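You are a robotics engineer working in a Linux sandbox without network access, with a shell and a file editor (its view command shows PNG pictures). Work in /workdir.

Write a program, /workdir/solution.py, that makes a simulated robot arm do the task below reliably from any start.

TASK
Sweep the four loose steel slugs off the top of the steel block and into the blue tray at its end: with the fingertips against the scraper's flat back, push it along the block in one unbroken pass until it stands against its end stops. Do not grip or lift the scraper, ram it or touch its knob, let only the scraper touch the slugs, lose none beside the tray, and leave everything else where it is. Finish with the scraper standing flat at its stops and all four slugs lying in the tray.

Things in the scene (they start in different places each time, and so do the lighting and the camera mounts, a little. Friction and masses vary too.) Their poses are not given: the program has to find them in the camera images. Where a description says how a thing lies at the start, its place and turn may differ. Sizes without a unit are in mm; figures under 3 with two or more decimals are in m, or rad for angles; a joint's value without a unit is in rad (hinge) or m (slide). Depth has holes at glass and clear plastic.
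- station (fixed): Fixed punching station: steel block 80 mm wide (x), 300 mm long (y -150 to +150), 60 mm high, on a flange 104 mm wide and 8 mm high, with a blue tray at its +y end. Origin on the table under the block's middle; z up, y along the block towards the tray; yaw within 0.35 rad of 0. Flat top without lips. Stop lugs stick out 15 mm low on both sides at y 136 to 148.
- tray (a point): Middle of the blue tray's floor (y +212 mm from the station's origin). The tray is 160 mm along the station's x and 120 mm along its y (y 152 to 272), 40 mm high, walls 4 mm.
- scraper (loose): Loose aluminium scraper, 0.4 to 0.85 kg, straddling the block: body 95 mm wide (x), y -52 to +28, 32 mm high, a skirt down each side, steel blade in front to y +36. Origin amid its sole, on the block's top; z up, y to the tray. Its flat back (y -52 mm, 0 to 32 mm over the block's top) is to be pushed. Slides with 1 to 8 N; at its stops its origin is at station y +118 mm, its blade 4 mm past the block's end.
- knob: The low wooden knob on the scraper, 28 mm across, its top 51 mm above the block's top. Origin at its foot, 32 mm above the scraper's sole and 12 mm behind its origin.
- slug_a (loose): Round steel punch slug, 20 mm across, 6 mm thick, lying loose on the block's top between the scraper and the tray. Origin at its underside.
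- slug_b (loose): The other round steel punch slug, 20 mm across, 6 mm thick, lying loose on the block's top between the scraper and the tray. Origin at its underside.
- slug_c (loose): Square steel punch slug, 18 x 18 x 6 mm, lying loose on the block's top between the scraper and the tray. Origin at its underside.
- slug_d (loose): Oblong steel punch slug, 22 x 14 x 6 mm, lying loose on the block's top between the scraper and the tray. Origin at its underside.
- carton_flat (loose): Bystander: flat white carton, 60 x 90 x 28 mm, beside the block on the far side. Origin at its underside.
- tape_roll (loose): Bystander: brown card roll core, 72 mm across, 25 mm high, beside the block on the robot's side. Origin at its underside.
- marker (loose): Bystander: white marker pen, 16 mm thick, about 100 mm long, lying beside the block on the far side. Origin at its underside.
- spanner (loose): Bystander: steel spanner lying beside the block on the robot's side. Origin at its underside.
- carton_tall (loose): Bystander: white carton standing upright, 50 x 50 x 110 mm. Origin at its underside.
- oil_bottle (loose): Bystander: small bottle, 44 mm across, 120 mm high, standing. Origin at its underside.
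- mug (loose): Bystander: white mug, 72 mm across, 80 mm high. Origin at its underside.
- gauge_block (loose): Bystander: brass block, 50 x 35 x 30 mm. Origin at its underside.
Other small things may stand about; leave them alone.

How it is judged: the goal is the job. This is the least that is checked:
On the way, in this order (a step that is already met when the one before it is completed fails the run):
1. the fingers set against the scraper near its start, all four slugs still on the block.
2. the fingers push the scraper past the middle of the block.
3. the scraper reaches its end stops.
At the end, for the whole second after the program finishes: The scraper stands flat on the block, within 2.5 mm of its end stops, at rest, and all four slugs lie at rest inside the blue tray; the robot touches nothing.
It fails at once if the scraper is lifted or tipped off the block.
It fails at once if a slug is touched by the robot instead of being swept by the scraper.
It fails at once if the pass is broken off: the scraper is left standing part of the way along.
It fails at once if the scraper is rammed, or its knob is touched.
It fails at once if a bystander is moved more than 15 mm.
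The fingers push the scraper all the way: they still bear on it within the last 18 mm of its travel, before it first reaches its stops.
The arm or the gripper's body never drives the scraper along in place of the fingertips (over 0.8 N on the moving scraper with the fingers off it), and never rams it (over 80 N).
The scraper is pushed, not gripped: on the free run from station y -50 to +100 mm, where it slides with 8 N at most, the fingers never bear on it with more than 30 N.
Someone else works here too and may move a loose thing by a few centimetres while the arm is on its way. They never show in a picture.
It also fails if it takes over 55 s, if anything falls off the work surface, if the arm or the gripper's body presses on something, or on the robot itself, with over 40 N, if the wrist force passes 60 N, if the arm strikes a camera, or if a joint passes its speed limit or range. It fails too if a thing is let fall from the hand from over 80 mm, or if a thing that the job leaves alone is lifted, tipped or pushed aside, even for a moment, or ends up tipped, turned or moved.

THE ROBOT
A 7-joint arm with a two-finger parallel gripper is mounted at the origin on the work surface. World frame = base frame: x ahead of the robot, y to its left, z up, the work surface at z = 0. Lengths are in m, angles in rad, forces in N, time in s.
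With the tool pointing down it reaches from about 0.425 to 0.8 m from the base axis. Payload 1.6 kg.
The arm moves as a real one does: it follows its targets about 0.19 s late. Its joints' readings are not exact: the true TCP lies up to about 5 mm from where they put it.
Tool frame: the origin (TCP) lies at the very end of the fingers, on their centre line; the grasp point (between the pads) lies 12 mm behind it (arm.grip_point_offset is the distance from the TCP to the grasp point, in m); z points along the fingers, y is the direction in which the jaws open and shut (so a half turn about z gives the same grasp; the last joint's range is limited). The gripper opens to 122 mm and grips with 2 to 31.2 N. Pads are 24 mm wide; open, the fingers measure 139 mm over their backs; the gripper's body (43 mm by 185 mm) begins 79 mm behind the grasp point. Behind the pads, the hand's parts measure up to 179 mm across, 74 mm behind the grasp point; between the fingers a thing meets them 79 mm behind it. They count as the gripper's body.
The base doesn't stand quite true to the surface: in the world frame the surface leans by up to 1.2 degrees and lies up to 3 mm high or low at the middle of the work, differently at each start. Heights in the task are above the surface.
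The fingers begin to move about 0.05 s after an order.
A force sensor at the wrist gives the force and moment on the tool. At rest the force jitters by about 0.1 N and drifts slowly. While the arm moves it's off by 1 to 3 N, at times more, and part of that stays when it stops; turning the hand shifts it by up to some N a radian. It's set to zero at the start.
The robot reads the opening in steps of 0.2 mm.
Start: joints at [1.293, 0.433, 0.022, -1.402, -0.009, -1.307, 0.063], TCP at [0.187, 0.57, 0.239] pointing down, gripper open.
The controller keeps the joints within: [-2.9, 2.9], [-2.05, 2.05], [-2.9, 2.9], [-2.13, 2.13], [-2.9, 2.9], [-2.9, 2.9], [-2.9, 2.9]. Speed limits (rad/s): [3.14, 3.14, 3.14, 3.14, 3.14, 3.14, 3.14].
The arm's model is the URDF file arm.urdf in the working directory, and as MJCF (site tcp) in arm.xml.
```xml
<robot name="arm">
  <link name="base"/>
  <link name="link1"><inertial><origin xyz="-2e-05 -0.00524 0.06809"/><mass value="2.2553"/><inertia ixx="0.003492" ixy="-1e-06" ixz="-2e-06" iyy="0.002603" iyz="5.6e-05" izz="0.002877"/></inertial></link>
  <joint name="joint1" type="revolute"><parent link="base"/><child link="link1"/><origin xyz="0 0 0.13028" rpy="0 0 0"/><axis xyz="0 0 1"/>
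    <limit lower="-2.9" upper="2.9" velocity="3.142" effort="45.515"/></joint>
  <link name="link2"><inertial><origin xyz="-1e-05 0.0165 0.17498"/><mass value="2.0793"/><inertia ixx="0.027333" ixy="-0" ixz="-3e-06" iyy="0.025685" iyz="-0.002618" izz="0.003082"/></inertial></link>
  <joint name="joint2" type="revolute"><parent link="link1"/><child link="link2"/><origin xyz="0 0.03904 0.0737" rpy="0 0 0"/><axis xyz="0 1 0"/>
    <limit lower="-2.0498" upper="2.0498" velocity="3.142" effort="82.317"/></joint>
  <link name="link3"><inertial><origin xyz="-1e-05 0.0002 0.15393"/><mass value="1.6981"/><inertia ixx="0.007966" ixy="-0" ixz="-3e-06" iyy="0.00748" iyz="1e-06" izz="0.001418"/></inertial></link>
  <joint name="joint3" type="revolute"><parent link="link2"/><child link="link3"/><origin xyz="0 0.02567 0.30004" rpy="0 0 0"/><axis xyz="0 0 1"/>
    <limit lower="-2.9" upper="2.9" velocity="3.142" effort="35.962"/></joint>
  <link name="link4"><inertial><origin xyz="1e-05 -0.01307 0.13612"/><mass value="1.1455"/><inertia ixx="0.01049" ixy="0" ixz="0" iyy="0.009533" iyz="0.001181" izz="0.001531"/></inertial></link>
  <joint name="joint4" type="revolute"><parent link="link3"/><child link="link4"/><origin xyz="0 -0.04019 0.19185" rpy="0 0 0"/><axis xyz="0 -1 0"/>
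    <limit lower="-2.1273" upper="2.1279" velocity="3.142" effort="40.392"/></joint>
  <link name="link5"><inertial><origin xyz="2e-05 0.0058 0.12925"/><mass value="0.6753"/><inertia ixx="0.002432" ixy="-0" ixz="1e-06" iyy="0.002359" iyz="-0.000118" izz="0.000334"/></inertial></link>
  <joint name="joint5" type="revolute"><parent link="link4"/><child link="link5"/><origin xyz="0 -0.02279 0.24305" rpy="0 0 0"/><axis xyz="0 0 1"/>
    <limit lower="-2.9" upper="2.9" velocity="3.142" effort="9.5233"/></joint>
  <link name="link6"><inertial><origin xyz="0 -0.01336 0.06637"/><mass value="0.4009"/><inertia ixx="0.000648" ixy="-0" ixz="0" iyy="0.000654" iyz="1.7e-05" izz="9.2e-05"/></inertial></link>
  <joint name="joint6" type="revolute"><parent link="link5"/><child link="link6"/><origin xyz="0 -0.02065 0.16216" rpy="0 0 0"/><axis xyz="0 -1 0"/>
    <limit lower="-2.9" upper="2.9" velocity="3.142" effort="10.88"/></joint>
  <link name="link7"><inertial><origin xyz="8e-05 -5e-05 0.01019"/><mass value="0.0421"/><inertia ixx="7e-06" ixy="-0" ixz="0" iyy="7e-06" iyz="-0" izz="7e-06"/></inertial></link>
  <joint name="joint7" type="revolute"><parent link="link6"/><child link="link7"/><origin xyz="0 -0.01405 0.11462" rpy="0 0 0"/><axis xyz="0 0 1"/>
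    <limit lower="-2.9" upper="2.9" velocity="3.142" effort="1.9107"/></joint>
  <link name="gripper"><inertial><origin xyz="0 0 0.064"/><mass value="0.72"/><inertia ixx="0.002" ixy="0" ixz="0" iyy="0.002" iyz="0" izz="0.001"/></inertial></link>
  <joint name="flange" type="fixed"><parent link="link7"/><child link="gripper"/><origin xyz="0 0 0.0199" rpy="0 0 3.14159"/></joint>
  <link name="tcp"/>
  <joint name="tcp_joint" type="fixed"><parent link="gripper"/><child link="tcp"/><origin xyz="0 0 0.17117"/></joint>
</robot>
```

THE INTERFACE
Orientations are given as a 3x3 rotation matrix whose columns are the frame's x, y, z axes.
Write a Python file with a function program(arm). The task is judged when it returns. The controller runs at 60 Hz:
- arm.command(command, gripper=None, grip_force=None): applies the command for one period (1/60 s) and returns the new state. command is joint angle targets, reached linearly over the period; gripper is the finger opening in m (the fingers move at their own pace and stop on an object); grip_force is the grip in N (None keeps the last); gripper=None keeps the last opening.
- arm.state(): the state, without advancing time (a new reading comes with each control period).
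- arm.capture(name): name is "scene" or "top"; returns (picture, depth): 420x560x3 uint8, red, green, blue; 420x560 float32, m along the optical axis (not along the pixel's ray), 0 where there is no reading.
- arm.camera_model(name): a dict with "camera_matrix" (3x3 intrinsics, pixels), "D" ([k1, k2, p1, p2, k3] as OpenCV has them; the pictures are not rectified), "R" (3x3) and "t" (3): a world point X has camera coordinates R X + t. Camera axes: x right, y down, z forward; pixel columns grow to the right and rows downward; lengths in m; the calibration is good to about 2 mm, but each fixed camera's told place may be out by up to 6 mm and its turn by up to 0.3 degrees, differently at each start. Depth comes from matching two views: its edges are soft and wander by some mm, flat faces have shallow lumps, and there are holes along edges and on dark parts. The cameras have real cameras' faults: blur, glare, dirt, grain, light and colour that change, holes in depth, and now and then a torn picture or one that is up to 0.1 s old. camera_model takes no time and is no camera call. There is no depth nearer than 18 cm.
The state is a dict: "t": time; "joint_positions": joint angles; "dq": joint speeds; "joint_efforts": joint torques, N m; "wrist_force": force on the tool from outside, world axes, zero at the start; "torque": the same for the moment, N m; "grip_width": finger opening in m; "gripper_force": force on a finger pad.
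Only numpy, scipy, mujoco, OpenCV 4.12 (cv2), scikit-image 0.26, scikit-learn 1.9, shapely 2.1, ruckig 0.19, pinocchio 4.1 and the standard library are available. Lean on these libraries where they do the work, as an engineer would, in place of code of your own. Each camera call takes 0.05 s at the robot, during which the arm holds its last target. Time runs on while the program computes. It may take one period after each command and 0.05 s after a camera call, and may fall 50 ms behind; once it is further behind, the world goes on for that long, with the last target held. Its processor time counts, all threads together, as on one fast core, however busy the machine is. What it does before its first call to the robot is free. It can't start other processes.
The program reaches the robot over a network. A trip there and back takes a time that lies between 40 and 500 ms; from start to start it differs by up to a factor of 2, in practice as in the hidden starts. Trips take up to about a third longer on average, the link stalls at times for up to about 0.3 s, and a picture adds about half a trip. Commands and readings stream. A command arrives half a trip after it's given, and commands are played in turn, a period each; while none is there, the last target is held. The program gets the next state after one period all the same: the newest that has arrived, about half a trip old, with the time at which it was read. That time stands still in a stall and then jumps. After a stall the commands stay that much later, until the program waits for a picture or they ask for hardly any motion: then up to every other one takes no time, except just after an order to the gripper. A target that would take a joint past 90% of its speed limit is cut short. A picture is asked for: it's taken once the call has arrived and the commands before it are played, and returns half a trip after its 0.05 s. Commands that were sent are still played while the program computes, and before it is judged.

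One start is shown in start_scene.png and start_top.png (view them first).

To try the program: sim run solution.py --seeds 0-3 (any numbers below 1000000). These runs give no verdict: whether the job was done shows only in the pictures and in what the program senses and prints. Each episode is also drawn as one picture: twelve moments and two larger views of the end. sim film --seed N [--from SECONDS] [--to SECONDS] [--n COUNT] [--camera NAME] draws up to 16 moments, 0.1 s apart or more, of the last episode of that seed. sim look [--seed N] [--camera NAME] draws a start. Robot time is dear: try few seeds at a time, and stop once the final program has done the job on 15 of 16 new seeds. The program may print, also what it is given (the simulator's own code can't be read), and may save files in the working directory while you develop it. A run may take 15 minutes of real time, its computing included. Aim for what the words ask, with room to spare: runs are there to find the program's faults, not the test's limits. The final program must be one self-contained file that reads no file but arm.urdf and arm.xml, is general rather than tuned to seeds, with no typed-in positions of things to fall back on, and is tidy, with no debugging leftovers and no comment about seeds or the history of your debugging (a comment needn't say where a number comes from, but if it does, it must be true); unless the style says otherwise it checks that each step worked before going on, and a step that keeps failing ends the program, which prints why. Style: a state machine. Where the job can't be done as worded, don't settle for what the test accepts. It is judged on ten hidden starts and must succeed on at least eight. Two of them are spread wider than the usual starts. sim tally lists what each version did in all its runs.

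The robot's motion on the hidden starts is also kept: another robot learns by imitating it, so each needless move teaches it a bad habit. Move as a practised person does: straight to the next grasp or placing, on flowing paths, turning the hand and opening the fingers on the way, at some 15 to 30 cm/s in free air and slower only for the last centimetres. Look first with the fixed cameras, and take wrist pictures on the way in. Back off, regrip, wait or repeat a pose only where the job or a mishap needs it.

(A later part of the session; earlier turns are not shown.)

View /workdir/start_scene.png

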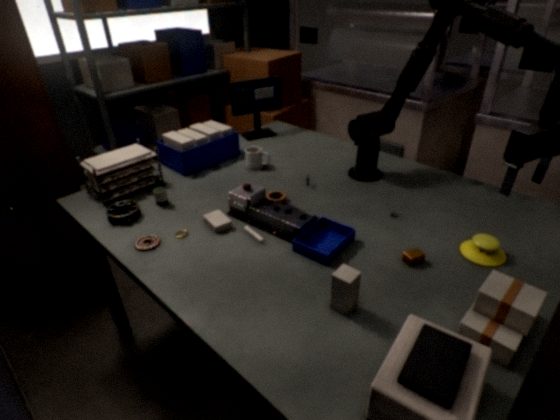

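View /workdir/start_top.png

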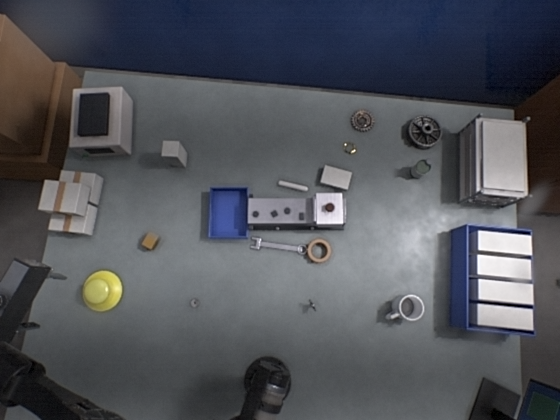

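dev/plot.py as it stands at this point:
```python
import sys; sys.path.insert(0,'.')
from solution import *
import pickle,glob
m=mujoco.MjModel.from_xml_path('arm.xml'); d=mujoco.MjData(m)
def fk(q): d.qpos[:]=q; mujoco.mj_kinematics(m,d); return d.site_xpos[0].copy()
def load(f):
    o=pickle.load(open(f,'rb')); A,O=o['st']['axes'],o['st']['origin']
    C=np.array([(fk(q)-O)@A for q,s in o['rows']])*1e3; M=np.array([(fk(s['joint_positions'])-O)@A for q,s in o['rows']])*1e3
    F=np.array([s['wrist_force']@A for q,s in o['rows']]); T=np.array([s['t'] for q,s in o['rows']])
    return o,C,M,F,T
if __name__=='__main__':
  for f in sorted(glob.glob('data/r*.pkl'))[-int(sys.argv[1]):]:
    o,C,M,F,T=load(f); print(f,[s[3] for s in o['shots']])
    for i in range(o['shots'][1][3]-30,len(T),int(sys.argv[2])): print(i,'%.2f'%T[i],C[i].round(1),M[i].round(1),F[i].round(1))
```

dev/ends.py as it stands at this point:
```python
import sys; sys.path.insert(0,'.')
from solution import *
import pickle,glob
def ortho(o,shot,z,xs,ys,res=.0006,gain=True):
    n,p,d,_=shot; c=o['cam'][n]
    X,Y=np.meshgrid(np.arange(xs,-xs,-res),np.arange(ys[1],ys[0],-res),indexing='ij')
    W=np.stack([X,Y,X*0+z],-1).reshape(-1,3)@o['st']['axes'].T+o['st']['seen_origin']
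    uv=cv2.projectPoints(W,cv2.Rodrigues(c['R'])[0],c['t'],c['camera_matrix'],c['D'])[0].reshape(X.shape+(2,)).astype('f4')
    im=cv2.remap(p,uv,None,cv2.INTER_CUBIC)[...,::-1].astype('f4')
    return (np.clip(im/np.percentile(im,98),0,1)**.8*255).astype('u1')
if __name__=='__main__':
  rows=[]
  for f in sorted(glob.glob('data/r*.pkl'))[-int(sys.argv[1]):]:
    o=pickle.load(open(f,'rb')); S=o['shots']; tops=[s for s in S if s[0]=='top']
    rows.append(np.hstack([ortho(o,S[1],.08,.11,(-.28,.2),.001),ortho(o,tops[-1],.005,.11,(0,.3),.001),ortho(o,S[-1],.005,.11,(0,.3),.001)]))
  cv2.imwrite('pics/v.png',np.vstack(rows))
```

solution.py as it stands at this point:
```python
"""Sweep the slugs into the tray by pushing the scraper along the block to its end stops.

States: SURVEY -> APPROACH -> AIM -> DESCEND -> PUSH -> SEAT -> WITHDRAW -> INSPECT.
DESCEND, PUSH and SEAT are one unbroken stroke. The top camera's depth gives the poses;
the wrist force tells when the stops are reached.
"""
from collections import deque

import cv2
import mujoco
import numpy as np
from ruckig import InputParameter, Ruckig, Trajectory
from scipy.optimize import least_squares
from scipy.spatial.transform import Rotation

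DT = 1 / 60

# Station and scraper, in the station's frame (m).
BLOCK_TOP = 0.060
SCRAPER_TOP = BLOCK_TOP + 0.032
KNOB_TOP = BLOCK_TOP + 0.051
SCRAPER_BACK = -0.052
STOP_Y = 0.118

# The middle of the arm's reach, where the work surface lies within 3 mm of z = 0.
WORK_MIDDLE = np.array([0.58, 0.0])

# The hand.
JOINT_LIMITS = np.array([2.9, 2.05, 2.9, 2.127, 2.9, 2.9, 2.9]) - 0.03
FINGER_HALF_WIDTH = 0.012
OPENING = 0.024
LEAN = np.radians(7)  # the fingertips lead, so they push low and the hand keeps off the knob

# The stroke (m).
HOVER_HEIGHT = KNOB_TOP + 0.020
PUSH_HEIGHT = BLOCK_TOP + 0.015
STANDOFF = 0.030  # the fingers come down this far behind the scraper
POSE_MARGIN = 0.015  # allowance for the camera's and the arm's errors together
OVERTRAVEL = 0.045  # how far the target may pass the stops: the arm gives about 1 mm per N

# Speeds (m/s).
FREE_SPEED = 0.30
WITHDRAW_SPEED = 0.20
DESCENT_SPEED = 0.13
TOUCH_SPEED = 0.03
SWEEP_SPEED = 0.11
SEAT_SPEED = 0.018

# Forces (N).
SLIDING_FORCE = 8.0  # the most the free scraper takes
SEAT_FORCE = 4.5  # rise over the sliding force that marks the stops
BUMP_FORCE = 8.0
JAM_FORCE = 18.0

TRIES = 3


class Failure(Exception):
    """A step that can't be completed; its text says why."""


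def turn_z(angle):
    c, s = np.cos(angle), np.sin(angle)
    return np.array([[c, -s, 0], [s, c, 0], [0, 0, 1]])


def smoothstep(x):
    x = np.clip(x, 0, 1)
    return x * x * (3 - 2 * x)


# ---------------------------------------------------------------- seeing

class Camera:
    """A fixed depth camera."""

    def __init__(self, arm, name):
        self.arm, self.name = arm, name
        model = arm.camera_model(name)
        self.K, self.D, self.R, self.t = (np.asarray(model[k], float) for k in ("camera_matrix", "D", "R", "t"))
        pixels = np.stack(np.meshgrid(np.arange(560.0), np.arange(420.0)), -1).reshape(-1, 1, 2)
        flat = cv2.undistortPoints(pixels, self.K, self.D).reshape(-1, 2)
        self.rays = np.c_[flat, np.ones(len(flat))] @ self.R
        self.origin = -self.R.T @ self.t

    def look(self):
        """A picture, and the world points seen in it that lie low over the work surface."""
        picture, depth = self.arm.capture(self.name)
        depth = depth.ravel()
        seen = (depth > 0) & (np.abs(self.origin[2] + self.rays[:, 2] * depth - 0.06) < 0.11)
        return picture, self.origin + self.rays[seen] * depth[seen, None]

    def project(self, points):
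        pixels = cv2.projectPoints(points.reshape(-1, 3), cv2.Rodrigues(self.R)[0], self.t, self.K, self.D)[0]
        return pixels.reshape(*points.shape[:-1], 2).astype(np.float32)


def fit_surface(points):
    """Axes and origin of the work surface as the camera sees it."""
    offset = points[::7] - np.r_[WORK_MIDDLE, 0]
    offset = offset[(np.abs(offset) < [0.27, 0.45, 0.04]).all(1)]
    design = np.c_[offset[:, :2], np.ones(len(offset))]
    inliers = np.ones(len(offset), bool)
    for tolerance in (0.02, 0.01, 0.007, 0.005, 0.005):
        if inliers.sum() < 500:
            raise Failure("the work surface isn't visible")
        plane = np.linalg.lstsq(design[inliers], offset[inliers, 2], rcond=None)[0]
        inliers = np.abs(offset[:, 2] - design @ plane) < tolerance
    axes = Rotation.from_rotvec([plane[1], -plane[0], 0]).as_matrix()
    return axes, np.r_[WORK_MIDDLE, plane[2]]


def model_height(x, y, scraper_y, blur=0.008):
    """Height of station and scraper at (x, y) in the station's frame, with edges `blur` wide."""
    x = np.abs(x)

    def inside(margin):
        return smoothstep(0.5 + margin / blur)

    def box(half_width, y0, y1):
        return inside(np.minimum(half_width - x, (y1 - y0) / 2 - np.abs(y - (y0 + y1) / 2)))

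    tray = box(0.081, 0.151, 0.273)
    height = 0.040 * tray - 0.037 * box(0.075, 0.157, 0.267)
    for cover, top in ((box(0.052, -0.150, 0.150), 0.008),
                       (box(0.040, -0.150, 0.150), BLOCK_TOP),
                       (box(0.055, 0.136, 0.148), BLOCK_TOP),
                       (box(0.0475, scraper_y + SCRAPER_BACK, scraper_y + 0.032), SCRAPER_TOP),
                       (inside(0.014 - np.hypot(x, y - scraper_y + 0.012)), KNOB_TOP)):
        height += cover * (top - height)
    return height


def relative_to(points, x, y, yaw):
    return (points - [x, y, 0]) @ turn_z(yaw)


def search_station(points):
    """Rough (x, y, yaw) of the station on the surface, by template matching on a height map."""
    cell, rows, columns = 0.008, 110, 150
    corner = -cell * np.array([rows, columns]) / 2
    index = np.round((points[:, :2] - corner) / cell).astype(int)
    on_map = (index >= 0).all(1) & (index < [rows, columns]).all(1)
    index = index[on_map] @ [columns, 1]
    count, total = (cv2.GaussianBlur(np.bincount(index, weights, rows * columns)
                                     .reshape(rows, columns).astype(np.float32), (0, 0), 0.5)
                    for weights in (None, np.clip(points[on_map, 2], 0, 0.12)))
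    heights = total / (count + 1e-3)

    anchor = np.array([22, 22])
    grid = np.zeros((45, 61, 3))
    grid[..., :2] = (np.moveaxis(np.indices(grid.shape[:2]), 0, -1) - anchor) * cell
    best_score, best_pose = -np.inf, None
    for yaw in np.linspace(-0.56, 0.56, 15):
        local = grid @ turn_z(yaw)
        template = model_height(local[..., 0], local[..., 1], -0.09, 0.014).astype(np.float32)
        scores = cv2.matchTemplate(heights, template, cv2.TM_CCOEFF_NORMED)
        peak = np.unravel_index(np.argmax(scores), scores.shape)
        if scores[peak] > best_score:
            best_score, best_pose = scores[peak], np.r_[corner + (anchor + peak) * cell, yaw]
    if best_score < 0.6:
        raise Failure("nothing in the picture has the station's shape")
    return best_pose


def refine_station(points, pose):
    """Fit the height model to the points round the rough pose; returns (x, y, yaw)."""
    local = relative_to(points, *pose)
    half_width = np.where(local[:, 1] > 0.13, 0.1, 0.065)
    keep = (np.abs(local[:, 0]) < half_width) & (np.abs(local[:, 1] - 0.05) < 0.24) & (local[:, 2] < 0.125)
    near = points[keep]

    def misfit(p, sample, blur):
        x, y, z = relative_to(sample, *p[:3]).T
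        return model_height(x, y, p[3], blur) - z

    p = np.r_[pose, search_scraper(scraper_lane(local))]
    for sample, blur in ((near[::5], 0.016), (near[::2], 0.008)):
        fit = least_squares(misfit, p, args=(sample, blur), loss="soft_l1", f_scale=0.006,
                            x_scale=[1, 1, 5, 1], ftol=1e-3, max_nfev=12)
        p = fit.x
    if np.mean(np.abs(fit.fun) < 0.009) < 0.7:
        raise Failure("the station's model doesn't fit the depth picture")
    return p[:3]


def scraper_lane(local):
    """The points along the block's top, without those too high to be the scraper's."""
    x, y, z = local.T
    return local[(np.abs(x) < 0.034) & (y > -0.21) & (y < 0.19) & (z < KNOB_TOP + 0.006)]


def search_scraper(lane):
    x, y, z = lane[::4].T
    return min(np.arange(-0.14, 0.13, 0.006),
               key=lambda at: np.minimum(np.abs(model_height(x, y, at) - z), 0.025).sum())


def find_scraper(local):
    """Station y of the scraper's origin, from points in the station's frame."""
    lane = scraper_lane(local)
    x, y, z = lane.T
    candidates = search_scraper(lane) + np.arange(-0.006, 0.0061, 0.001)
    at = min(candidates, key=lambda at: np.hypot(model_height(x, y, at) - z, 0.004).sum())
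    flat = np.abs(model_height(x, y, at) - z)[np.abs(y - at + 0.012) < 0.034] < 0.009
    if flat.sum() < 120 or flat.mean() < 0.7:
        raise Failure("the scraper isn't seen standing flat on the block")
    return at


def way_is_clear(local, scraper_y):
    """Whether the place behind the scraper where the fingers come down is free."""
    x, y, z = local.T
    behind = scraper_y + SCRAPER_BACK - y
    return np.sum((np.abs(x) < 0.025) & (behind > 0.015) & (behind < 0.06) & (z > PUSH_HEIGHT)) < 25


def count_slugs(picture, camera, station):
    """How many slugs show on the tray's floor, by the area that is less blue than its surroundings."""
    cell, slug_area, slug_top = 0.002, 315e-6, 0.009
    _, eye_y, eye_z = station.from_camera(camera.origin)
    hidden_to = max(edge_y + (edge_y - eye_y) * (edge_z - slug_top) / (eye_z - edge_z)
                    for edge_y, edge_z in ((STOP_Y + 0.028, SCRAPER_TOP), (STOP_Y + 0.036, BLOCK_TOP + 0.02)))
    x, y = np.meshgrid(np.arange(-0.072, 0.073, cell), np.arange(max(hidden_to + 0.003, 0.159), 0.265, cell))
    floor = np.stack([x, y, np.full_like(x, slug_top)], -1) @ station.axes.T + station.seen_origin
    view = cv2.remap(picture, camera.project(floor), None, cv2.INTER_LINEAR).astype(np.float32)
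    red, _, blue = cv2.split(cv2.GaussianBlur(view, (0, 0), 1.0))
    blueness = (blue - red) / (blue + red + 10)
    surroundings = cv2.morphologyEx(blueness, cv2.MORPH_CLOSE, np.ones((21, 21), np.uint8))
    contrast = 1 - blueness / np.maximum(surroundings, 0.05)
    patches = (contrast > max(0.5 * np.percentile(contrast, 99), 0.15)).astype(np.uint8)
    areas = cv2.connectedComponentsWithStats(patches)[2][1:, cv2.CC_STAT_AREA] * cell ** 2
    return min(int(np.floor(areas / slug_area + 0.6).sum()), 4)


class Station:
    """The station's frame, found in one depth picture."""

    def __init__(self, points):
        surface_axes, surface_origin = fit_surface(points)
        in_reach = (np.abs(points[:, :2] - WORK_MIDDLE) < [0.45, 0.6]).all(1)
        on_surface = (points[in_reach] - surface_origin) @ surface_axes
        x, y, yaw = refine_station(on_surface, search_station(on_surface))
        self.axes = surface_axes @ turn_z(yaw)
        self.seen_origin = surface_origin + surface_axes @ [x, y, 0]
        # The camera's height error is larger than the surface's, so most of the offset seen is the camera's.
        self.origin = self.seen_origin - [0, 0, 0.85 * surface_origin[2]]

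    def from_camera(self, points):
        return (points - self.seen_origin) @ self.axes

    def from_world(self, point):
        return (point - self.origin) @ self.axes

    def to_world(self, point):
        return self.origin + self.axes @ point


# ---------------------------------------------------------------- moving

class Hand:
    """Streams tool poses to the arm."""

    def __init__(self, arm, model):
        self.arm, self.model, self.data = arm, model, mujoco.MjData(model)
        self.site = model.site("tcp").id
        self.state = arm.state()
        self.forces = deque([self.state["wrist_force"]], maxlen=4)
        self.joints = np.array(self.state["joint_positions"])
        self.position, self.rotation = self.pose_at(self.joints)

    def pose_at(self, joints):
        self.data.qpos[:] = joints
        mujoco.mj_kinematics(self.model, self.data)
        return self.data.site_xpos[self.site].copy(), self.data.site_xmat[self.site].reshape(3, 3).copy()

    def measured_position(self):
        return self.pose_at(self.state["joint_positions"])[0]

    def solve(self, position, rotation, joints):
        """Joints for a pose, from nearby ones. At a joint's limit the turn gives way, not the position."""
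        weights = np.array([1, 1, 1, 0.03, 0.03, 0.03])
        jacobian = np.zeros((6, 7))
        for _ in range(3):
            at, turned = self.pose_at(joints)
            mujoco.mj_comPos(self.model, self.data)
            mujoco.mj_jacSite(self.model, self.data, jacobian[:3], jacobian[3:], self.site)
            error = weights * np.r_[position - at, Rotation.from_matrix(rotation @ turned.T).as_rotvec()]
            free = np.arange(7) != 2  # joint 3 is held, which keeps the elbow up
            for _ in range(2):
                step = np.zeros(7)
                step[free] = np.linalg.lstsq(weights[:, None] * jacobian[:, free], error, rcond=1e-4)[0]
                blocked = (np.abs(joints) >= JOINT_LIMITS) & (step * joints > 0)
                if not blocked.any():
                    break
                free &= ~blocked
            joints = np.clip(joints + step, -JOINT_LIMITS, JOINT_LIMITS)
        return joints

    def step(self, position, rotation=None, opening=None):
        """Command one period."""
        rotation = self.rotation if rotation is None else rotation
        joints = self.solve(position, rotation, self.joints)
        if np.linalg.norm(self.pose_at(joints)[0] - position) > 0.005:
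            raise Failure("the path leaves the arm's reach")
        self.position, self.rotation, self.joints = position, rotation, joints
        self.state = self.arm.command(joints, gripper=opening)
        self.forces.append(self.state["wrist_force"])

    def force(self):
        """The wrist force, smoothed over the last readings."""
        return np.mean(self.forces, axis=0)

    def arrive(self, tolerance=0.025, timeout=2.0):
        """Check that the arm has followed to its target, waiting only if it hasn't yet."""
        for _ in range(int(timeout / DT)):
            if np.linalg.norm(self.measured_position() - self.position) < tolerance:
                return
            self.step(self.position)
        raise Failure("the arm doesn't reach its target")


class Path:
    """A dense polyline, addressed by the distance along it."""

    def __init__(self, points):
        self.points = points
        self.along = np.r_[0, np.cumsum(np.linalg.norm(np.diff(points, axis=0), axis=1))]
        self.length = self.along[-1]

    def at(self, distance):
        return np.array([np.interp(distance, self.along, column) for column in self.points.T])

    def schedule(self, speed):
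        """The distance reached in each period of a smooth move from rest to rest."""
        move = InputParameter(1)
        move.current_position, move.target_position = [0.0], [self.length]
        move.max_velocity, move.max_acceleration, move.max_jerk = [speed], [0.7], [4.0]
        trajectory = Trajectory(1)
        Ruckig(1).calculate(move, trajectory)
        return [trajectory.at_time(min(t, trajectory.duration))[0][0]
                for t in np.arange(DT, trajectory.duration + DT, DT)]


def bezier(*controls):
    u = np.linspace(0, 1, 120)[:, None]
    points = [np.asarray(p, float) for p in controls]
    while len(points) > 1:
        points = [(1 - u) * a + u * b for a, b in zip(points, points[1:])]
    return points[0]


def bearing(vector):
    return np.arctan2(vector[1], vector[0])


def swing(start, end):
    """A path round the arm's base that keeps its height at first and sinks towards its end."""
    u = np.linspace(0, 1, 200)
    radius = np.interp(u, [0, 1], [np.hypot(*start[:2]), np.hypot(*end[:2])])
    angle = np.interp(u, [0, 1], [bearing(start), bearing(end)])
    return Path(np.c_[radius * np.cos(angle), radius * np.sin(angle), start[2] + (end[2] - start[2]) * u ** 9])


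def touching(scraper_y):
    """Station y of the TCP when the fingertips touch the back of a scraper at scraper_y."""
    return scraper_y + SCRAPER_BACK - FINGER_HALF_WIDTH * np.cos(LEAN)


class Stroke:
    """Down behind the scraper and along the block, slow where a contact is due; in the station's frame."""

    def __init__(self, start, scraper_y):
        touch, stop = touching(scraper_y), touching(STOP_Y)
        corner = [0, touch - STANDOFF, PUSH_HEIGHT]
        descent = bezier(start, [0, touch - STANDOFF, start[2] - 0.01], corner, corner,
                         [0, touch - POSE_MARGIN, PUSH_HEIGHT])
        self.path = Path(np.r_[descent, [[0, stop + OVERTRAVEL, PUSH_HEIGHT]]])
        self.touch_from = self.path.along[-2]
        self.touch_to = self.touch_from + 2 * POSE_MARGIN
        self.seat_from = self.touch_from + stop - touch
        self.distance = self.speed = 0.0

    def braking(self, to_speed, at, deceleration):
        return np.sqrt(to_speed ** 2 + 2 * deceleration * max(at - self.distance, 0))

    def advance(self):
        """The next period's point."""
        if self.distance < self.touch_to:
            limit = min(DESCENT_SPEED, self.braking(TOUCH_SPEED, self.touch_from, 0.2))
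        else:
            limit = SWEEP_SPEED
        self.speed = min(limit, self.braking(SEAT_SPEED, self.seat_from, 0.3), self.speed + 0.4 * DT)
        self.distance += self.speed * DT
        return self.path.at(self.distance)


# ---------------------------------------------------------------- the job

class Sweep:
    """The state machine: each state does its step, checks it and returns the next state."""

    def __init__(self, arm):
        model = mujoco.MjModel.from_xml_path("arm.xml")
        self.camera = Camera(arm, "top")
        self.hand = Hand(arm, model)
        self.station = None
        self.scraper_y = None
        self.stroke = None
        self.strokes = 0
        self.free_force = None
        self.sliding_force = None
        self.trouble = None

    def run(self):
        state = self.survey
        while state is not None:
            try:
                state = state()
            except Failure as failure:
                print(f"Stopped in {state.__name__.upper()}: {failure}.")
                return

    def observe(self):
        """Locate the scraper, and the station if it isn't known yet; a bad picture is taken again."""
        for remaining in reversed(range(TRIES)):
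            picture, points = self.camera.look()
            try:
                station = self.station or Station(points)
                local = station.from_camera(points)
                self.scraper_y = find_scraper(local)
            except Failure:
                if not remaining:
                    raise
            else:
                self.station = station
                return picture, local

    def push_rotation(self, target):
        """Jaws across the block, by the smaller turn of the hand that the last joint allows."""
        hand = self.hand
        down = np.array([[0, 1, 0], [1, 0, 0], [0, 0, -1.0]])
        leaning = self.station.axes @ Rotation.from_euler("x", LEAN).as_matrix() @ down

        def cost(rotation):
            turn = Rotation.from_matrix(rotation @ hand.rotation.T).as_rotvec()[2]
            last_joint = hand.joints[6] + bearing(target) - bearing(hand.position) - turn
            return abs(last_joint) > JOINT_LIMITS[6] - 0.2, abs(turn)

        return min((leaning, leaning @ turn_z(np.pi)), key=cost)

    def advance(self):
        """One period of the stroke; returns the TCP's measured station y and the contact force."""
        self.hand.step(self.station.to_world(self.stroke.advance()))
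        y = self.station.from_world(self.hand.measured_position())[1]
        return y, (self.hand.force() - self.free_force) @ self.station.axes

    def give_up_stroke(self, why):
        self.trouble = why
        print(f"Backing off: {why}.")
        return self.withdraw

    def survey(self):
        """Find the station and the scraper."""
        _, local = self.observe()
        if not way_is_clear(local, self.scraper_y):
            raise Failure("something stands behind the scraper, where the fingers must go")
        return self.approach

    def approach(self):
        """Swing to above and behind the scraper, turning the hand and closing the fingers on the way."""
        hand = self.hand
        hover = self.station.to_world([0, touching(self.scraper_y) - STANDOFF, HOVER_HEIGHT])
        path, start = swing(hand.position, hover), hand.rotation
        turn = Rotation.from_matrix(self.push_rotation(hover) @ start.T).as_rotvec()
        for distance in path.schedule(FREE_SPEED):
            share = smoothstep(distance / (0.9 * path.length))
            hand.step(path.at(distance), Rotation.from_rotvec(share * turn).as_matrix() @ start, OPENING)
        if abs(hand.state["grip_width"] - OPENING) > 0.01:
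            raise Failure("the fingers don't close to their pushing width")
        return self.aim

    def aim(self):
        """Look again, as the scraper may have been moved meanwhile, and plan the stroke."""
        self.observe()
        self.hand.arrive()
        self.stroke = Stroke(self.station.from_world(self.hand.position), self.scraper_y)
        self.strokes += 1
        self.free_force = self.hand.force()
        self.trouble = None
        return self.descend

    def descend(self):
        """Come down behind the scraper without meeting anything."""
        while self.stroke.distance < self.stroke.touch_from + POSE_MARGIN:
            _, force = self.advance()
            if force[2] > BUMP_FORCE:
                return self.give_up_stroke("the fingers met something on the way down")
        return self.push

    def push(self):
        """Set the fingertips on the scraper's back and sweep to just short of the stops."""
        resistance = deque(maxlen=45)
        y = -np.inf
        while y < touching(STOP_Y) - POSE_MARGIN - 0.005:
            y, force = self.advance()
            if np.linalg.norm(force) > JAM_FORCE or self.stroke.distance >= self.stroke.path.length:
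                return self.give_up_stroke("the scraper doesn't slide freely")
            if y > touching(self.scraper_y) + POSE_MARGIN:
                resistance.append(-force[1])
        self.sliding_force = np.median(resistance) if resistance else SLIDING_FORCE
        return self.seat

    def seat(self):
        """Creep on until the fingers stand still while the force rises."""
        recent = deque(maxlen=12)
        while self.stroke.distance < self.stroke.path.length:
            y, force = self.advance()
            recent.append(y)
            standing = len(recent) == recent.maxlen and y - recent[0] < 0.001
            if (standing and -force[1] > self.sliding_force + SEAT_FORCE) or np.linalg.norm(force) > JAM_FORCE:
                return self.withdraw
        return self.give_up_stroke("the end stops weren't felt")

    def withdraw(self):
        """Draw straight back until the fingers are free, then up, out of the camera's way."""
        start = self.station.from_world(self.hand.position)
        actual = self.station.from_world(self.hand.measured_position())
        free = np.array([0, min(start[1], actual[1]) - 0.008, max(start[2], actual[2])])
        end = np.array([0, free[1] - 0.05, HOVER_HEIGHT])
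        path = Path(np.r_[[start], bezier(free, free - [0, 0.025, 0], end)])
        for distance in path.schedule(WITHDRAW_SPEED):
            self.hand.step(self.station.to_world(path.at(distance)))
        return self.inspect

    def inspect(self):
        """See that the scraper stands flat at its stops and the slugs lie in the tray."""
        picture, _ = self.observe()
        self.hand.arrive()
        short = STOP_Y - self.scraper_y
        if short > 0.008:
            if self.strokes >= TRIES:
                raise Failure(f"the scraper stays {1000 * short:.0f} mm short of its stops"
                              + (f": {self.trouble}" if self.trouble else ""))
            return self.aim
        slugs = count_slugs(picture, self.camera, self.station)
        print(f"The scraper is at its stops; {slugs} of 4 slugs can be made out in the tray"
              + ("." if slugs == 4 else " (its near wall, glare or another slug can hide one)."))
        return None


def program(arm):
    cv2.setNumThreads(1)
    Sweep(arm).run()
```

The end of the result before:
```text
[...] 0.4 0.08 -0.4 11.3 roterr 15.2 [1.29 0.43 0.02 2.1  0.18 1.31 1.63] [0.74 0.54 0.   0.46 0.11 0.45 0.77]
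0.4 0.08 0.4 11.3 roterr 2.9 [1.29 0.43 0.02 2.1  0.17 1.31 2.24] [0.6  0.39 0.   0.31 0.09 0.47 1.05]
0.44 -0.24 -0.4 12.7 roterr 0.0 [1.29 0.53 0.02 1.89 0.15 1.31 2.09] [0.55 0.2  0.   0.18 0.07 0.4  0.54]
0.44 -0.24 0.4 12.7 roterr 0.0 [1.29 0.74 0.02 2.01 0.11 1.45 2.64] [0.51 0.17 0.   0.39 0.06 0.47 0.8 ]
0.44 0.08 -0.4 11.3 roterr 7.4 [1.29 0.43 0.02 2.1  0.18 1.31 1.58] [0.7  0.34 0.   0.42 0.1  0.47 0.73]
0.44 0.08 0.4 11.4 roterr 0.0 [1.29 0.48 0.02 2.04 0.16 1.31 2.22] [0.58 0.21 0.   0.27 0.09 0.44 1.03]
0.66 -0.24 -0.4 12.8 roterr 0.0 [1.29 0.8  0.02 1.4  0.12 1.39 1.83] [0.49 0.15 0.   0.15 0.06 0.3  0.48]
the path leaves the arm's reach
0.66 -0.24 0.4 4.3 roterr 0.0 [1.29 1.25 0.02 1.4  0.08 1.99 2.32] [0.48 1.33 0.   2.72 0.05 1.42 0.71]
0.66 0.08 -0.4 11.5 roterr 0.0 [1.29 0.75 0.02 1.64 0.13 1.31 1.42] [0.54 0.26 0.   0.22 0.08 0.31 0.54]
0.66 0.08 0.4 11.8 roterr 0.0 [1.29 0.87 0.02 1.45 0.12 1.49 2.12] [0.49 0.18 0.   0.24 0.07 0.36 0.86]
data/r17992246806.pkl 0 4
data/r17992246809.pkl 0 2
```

```bash
cd /workdir; python3 - <<'E'
s=open('solution.py').read()
s=s.replace('''waiting only if it hasn't yet."""
''','''waiting only if it hasn't yet."""
        self.state = self.arm.state()
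''')
open('solution.py','w').write(s)
E
cat > dev/summ.py <<'E'
from plot import *
for f in sorted(glob.glob('data/r*.pkl'))[-int(sys.argv[1]):]:
    o,C,M,F,T=load(f); a=o['shots'][1][3]; e=int(np.argmax(M[a:,1]))+a; ec=int(np.argmax(C[a:,1]))+a
    V=np.r_[np.zeros(6),(M[6:,1]-M[:-6,1])/np.maximum(T[6:]-T[:-6],.05)]
    ys=M[e,1]; hit=a+np.argmax(M[a:,1]>ys-1.5); tch=ys-(118-o['ys'][1]); it=a+np.argmax(M[a:,1]>tch)
    low=a+np.argmax(M[a:,2]<80)
    print(f[5:],'stop err %.1f'%(ys-touching(STOP_Y)*1e3),'v touch %.0f stop %.0f max %.0f, min in pass %.0f'%(V[it],V[hit],V[a:e].max(),V[it:hit].min()),'z %.1f..%.1f'%(M[low:e,2].min(),M[it:e,2].max()),'x %.1f'%abs(M[it:e,0]).max(),'Fy slide %.1f peak %.1f Fz %.1f'%(np.median(F[it:hit,1]),F[a:,1].min(),F[a:,2].max()),'maxgap %.2f'%np.diff(T[a:e]).max(),'T %.1f'%T[-1])
E
cat solution.py dev/wrap.py > dev/logged.py; sim run dev/logged.py --seeds 2-7; python3 dev/summ.py 6; python3 dev/ends.py 6
```

View /workdir/pics/v.png

```text
seed 2: ran (12.82 s)
  peaks (forces smoothed over 0.04 s; joint_speed as a share of its limit): {'wrist_N': 9.88, 'joint_speed': 0.18}
  printed:
    The scraper is at its stops; 4 of 4 slugs can be made out in the tray.
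    r1799224850460 [ 0.539 -0.165 -0.002] yaw -0.29 [-87, -85, 119] slide 1.1284655012157392 shots 4
seed 3: ran (12.03 s, 0.05 s of it while the program computed)
  peaks (forces smoothed over 0.04 s; joint_speed as a share of its limit): {'wrist_N': 9.67, 'joint_speed': 0.27}
  printed:
    The scraper is at its stops; 4 of 4 slugs can be made out in the tray.
    r1799224854256 [ 0.488 -0.012 -0.001] yaw 0.17 [-84, -82, 119] slide 1.836234237152601 shots 4
seed 4: ran (12.5 s, 0.05 s of it while the program computed)
  peaks (forces smoothed over 0.04 s; joint_speed as a share of its limit): {'wrist_N': 9.41, 'joint_speed': 0.26}
  printed:
    The scraper is at its stops; 3 of 4 slugs can be made out in the tray (its near wall, glare or another slug can hide one).
    r1799224855070 [ 0.551 -0.005 -0.   ] yaw 0.23 [-95, -94, 120] slide -1.7146345656431048 shots 4
seed 5: ran (12.07 s, 0.05 s of it while the program computed)
  peaks (forces smoothed over 0.04 s; joint_speed as a share of its limit): {'wrist_N': 10.92, 'joint_speed': 0.23}
  printed:
    The scraper is at its stops; 2 of 4 slugs can be made out in the tray (its near wall, glare or another slug can hide one).
    r1799224855804 [ 0.511  0.022 -0.   ] yaw -0.15 [-95, -95, 117] slide 0.7835610464108824 shots 4
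seed 6: ran (12.48 s)
  peaks (forces smoothed over 0.04 s; joint_speed as a share of its limit): {'wrist_N': 10.15, 'joint_speed': 0.21}
  printed:
    The scraper is at its stops; 2 of 4 slugs can be made out in the tray (its near wall, glare or another slug can hide one).
    r1799224879598 [ 0.578 -0.03  -0.   ] yaw -0.09 [-91, -88, 117] slide -0.07553489932516047 shots 4
seed 7: ran (12.79 s)
  peaks (forces smoothed over 0.04 s; joint_speed as a share of its limit): {'wrist_N': 9.79, 'joint_speed': 0.19}
  printed:
    The scraper is at its stops; 4 of 4 slugs can be made out in the tray.
    r1799224882470 [ 0.598 -0.086 -0.001] yaw -0.19 [-83, -82, 117] slide 0.9049082952192169 shots 4
seed 2 drawn, picture: /workdir/pics/film_11_2.png
seed 3 drawn, picture: /workdir/pics/film_11_3.png
seed 4 drawn, picture: /workdir/pics/film_11_4.png
seed 5 drawn, picture: /workdir/pics/film_11_5.png
seed 6 drawn, picture: /workdir/pics/film_11_6.png
seed 7 drawn, picture: /workdir/pics/film_11_7.png
6 run
r1799224850460.pkl stop err -0.1 v touch 12 stop 22 max 119, min in pass -1 z 71.1..75.3 x 1.9 Fy slide -1.1 peak -10.3 Fz 2.3 maxgap 0.02 T 10.9
r1799224854256.pkl stop err 3.7 v touch 32 stop 18 max 129, min in pass 11 z 71.3..75.7 x 2.5 Fy slide -1.7 peak -9.9 Fz 3.2 maxgap 0.02 T 10.3
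r1799224855070.pkl stop err -1.7 v touch 30 stop 19 max 110, min in pass 19 z 70.2..76.2 x 1.0 Fy slide -1.2 peak -10.1 Fz 2.6 maxgap 0.03 T 10.6
r1799224855804.pkl stop err 1.5 v touch 13 stop 21 max 137, min in pass -2 z 72.7..77.2 x 2.7 Fy slide -1.7 peak -10.9 Fz 3.8 maxgap 0.02 T 10.4
r1799224879598.pkl stop err 0.7 v touch 35 stop 20 max 113, min in pass 18 z 71.3..76.4 x 1.7 Fy slide -0.7 peak -9.9 Fz 3.7 maxgap 0.02 T 10.6
r1799224882470.pkl stop err 2.5 v touch 18 stop 17 max 120, min in pass 17 z 71.0..76.4 x 2.1 Fy slide -1.6 peak -9.8 Fz 2.6 maxgap 0.02 T 10.9
```

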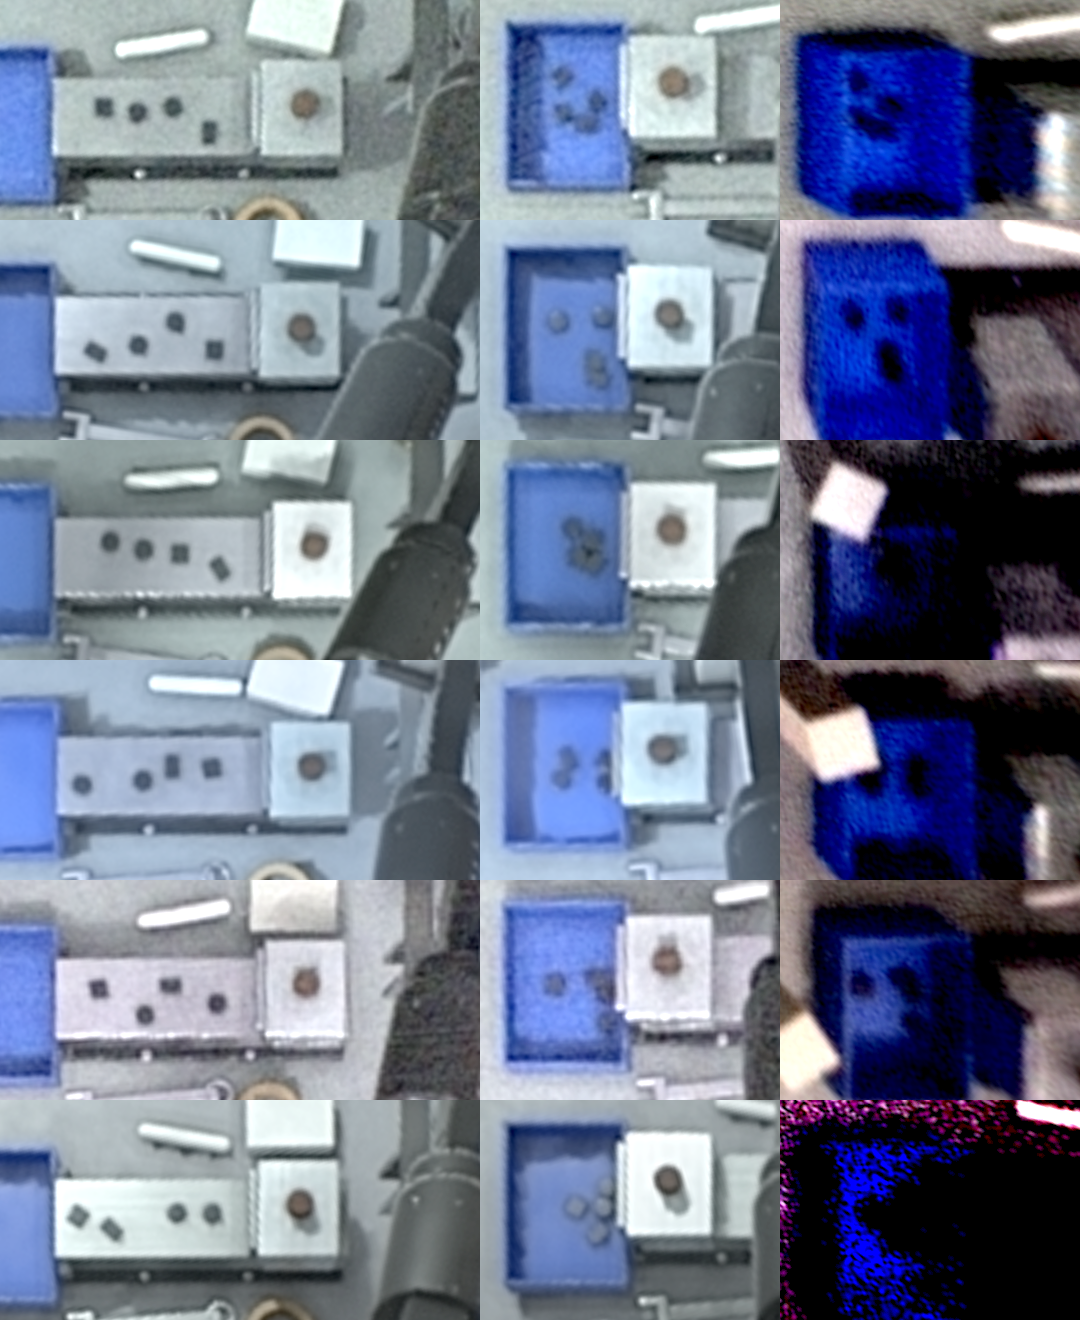

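```bash
cd /workdir; cat > dev/occl.py <<'E'
import sys; sys.path.insert(0,'.')
from solution import *
import itertools,pickle,glob
m=mujoco.MjModel.from_xml_path('arm.xml')
class Fake:
    def state(s): return dict(joint_positions=np.array([0, 0.433, 0.022, -1.402, -0.009, -1.307, -1.5]),wrist_force=np.zeros(3))
h=Hand(Fake(),m)
def spheres(q):
    p,R=h.pose_at(q); X=h.data.xpos.copy(); A=h.data.xmat.reshape(-1,3,3); S=[]
    for b,L,r in((2,.3,.045),(3,.19,.05),(4,.24,.04),(5,.16,.036),(6,.11,.03)):
        off=m.body_pos[b+1]*[1,1,0]
        for u in np.linspace(0,1,12): S.append(np.r_[X[b]+A[b]@(off*min(1,2*u)+[0,0,u*L]),r])
    S.append(np.r_[X[4],.06])
    for a in np.linspace(-.075,.075,7):
        for z in(.11,.15): S.append(np.r_[p+R@[0,a,-z],.025])
    return np.array(S)
def vis(S,eye,P):
    D=P-eye; D/=np.linalg.norm(D,axis=1)[:,None]; C=S[:,:3]-eye
    return ((C**2).sum(1)[None]-(D@C.T)**2>S[:,3]**2).all(1)
if __name__=='__main__':
  o=pickle.load(open(sorted(glob.glob('data/r*.pkl'))[-4],'rb')); c=o['cam']['top']; sh=o['shots'][1]; im=sh[1][...,::-1].copy()
  for s in spheres(o['rows'][sh[3]][1]['joint_positions']):
    pc=c['R']@s[:3]+c['t']; uv=c['camera_matrix']@pc/pc[2]; cv2.circle(im,(int(uv[0]),int(uv[1])),int(385*s[3]/pc[2]),(0,0,255),1)
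  cv2.imwrite('pics/v.png',cv2.resize(im,None,fx=2,fy=2))
  gx,gy=np.meshgrid(np.linspace(-.034,.034,9),np.linspace(-.046,.022,9)); G=np.c_[gx.ravel(),gy.ravel(),np.full(81,.092)]
  for q3 in(0.022,-0.25,0.25):
   print('q3',q3)
   for x,y in itertools.product([.46,.55,.63],[-.2,-.05,.04,.1]):
    out=[]
    for yaw in(-.35,0,.35):
      A=turn_z(yaw);O=np.array([x,y,0]); R=A@Rotation.from_euler('x',LEAN).as_matrix()@np.array([[0,1,0],[1,0,0],[0,0,-1.]])
      if R[:,1]@h.rotation[:,1]<0: R=R@turn_z(np.pi)
      for sy,ty in((-.09,touching(-.09)-STANDOFF+.005),(STOP_Y,touching(STOP_Y)-.05)):
        q=Fake().state()['joint_positions']; q[2]=q3
        for k in range(1,9): q=h.solve(h.position+(O+A@[0,ty,HOVER_HEIGHT]-h.position)*k/8,R,q)
        S=spheres(q); out.append(min(vis(S,np.array([ex,ey,1.2]),(G+[0,sy,0])@A.T+O).mean() for ex in(.25,.3) for ey in(-.04,.04)))
    print(x,y,np.round(out,2))
E
python3 dev/occl.py
```

View /workdir/pics/v.png

```text
q3 0.022
0.46 -0.2 [1.   1.   1.   1.   0.96 0.99]
0.46 -0.05 [1.   1.   1.   0.99 0.84 0.78]
0.46 0.04 [1.   0.96 0.95 0.94 0.65 0.58]
0.46 0.1 [1.   0.65 0.93 0.73 0.46 0.38]
0.55 -0.2 [1.   1.   1.   1.   0.93 0.96]
0.55 -0.05 [1.   1.   1.   0.94 0.79 0.7 ]
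0.55 0.04 [1.   0.89 0.89 0.72 0.59 0.44]
0.55 0.1 [1.   0.64 0.74 0.53 0.44 0.28]
0.63 -0.2 [1.   1.   1.   1.   0.86 0.95]
0.63 -0.05 [1.   0.96 0.98 0.91 0.77 0.72]
0.63 0.04 [0.95 0.73 0.81 0.63 0.59 0.48]
0.63 0.1 [0.84 0.56 0.65 0.47 0.47 0.31]
q3 -0.25
0.46 -0.2 [1.   1.   0.88 0.98 0.33 0.62]
0.46 -0.05 [1.   1.   0.83 0.88 0.22 0.4 ]
0.46 0.04 [1.   0.86 0.73 0.74 0.12 0.21]
0.46 0.1 [1.   0.58 0.67 0.54 0.07 0.1 ]
0.55 -0.2 [1.   1.   0.79 0.85 0.27 0.4 ]
0.55 -0.05 [0.95 0.85 0.62 0.56 0.12 0.19]
0.55 0.04 [0.9  0.63 0.43 0.36 0.06 0.05]
0.55 0.1 [0.85 0.44 0.31 0.17 0.01 0.  ]
0.63 -0.2 [0.98 0.93 0.75 0.75 0.37 0.33]
0.63 -0.05 [0.75 0.6  0.51 0.44 0.14 0.12]
0.63 0.04 [0.62 0.38 0.32 0.19 0.05 0.02]
0.63 0.1 [0.48 0.2  0.19 0.02 0.01 0.  ]
q3 0.25
0.46 -0.2 [1. 1. 1. 1. 1. 1.]
0.46 -0.05 [1.   1.   1.   1.   1.   0.94]
0.46 0.04 [1.   0.96 1.   1.   0.93 0.79]
0.46 0.1 [1.   0.69 0.99 0.86 0.81 0.63]
0.55 -0.2 [1. 1. 1. 1. 1. 1.]
0.55 -0.05 [1.   1.   1.   1.   1.   0.98]
0.55 0.04 [1.   0.99 1.   0.96 0.98 0.8 ]
0.55 0.1 [1.   0.79 0.96 0.81 0.86 0.63]
0.63 -0.2 [1. 1. 1. 1. 1. 1.]
0.63 -0.05 [1. 1. 1. 1. 1. 1.]
0.63 0.04 [1.   1.   1.   0.96 0.98 0.88]
0.63 0.1 [1.   0.78 1.   0.8  0.9  0.7 ]
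```

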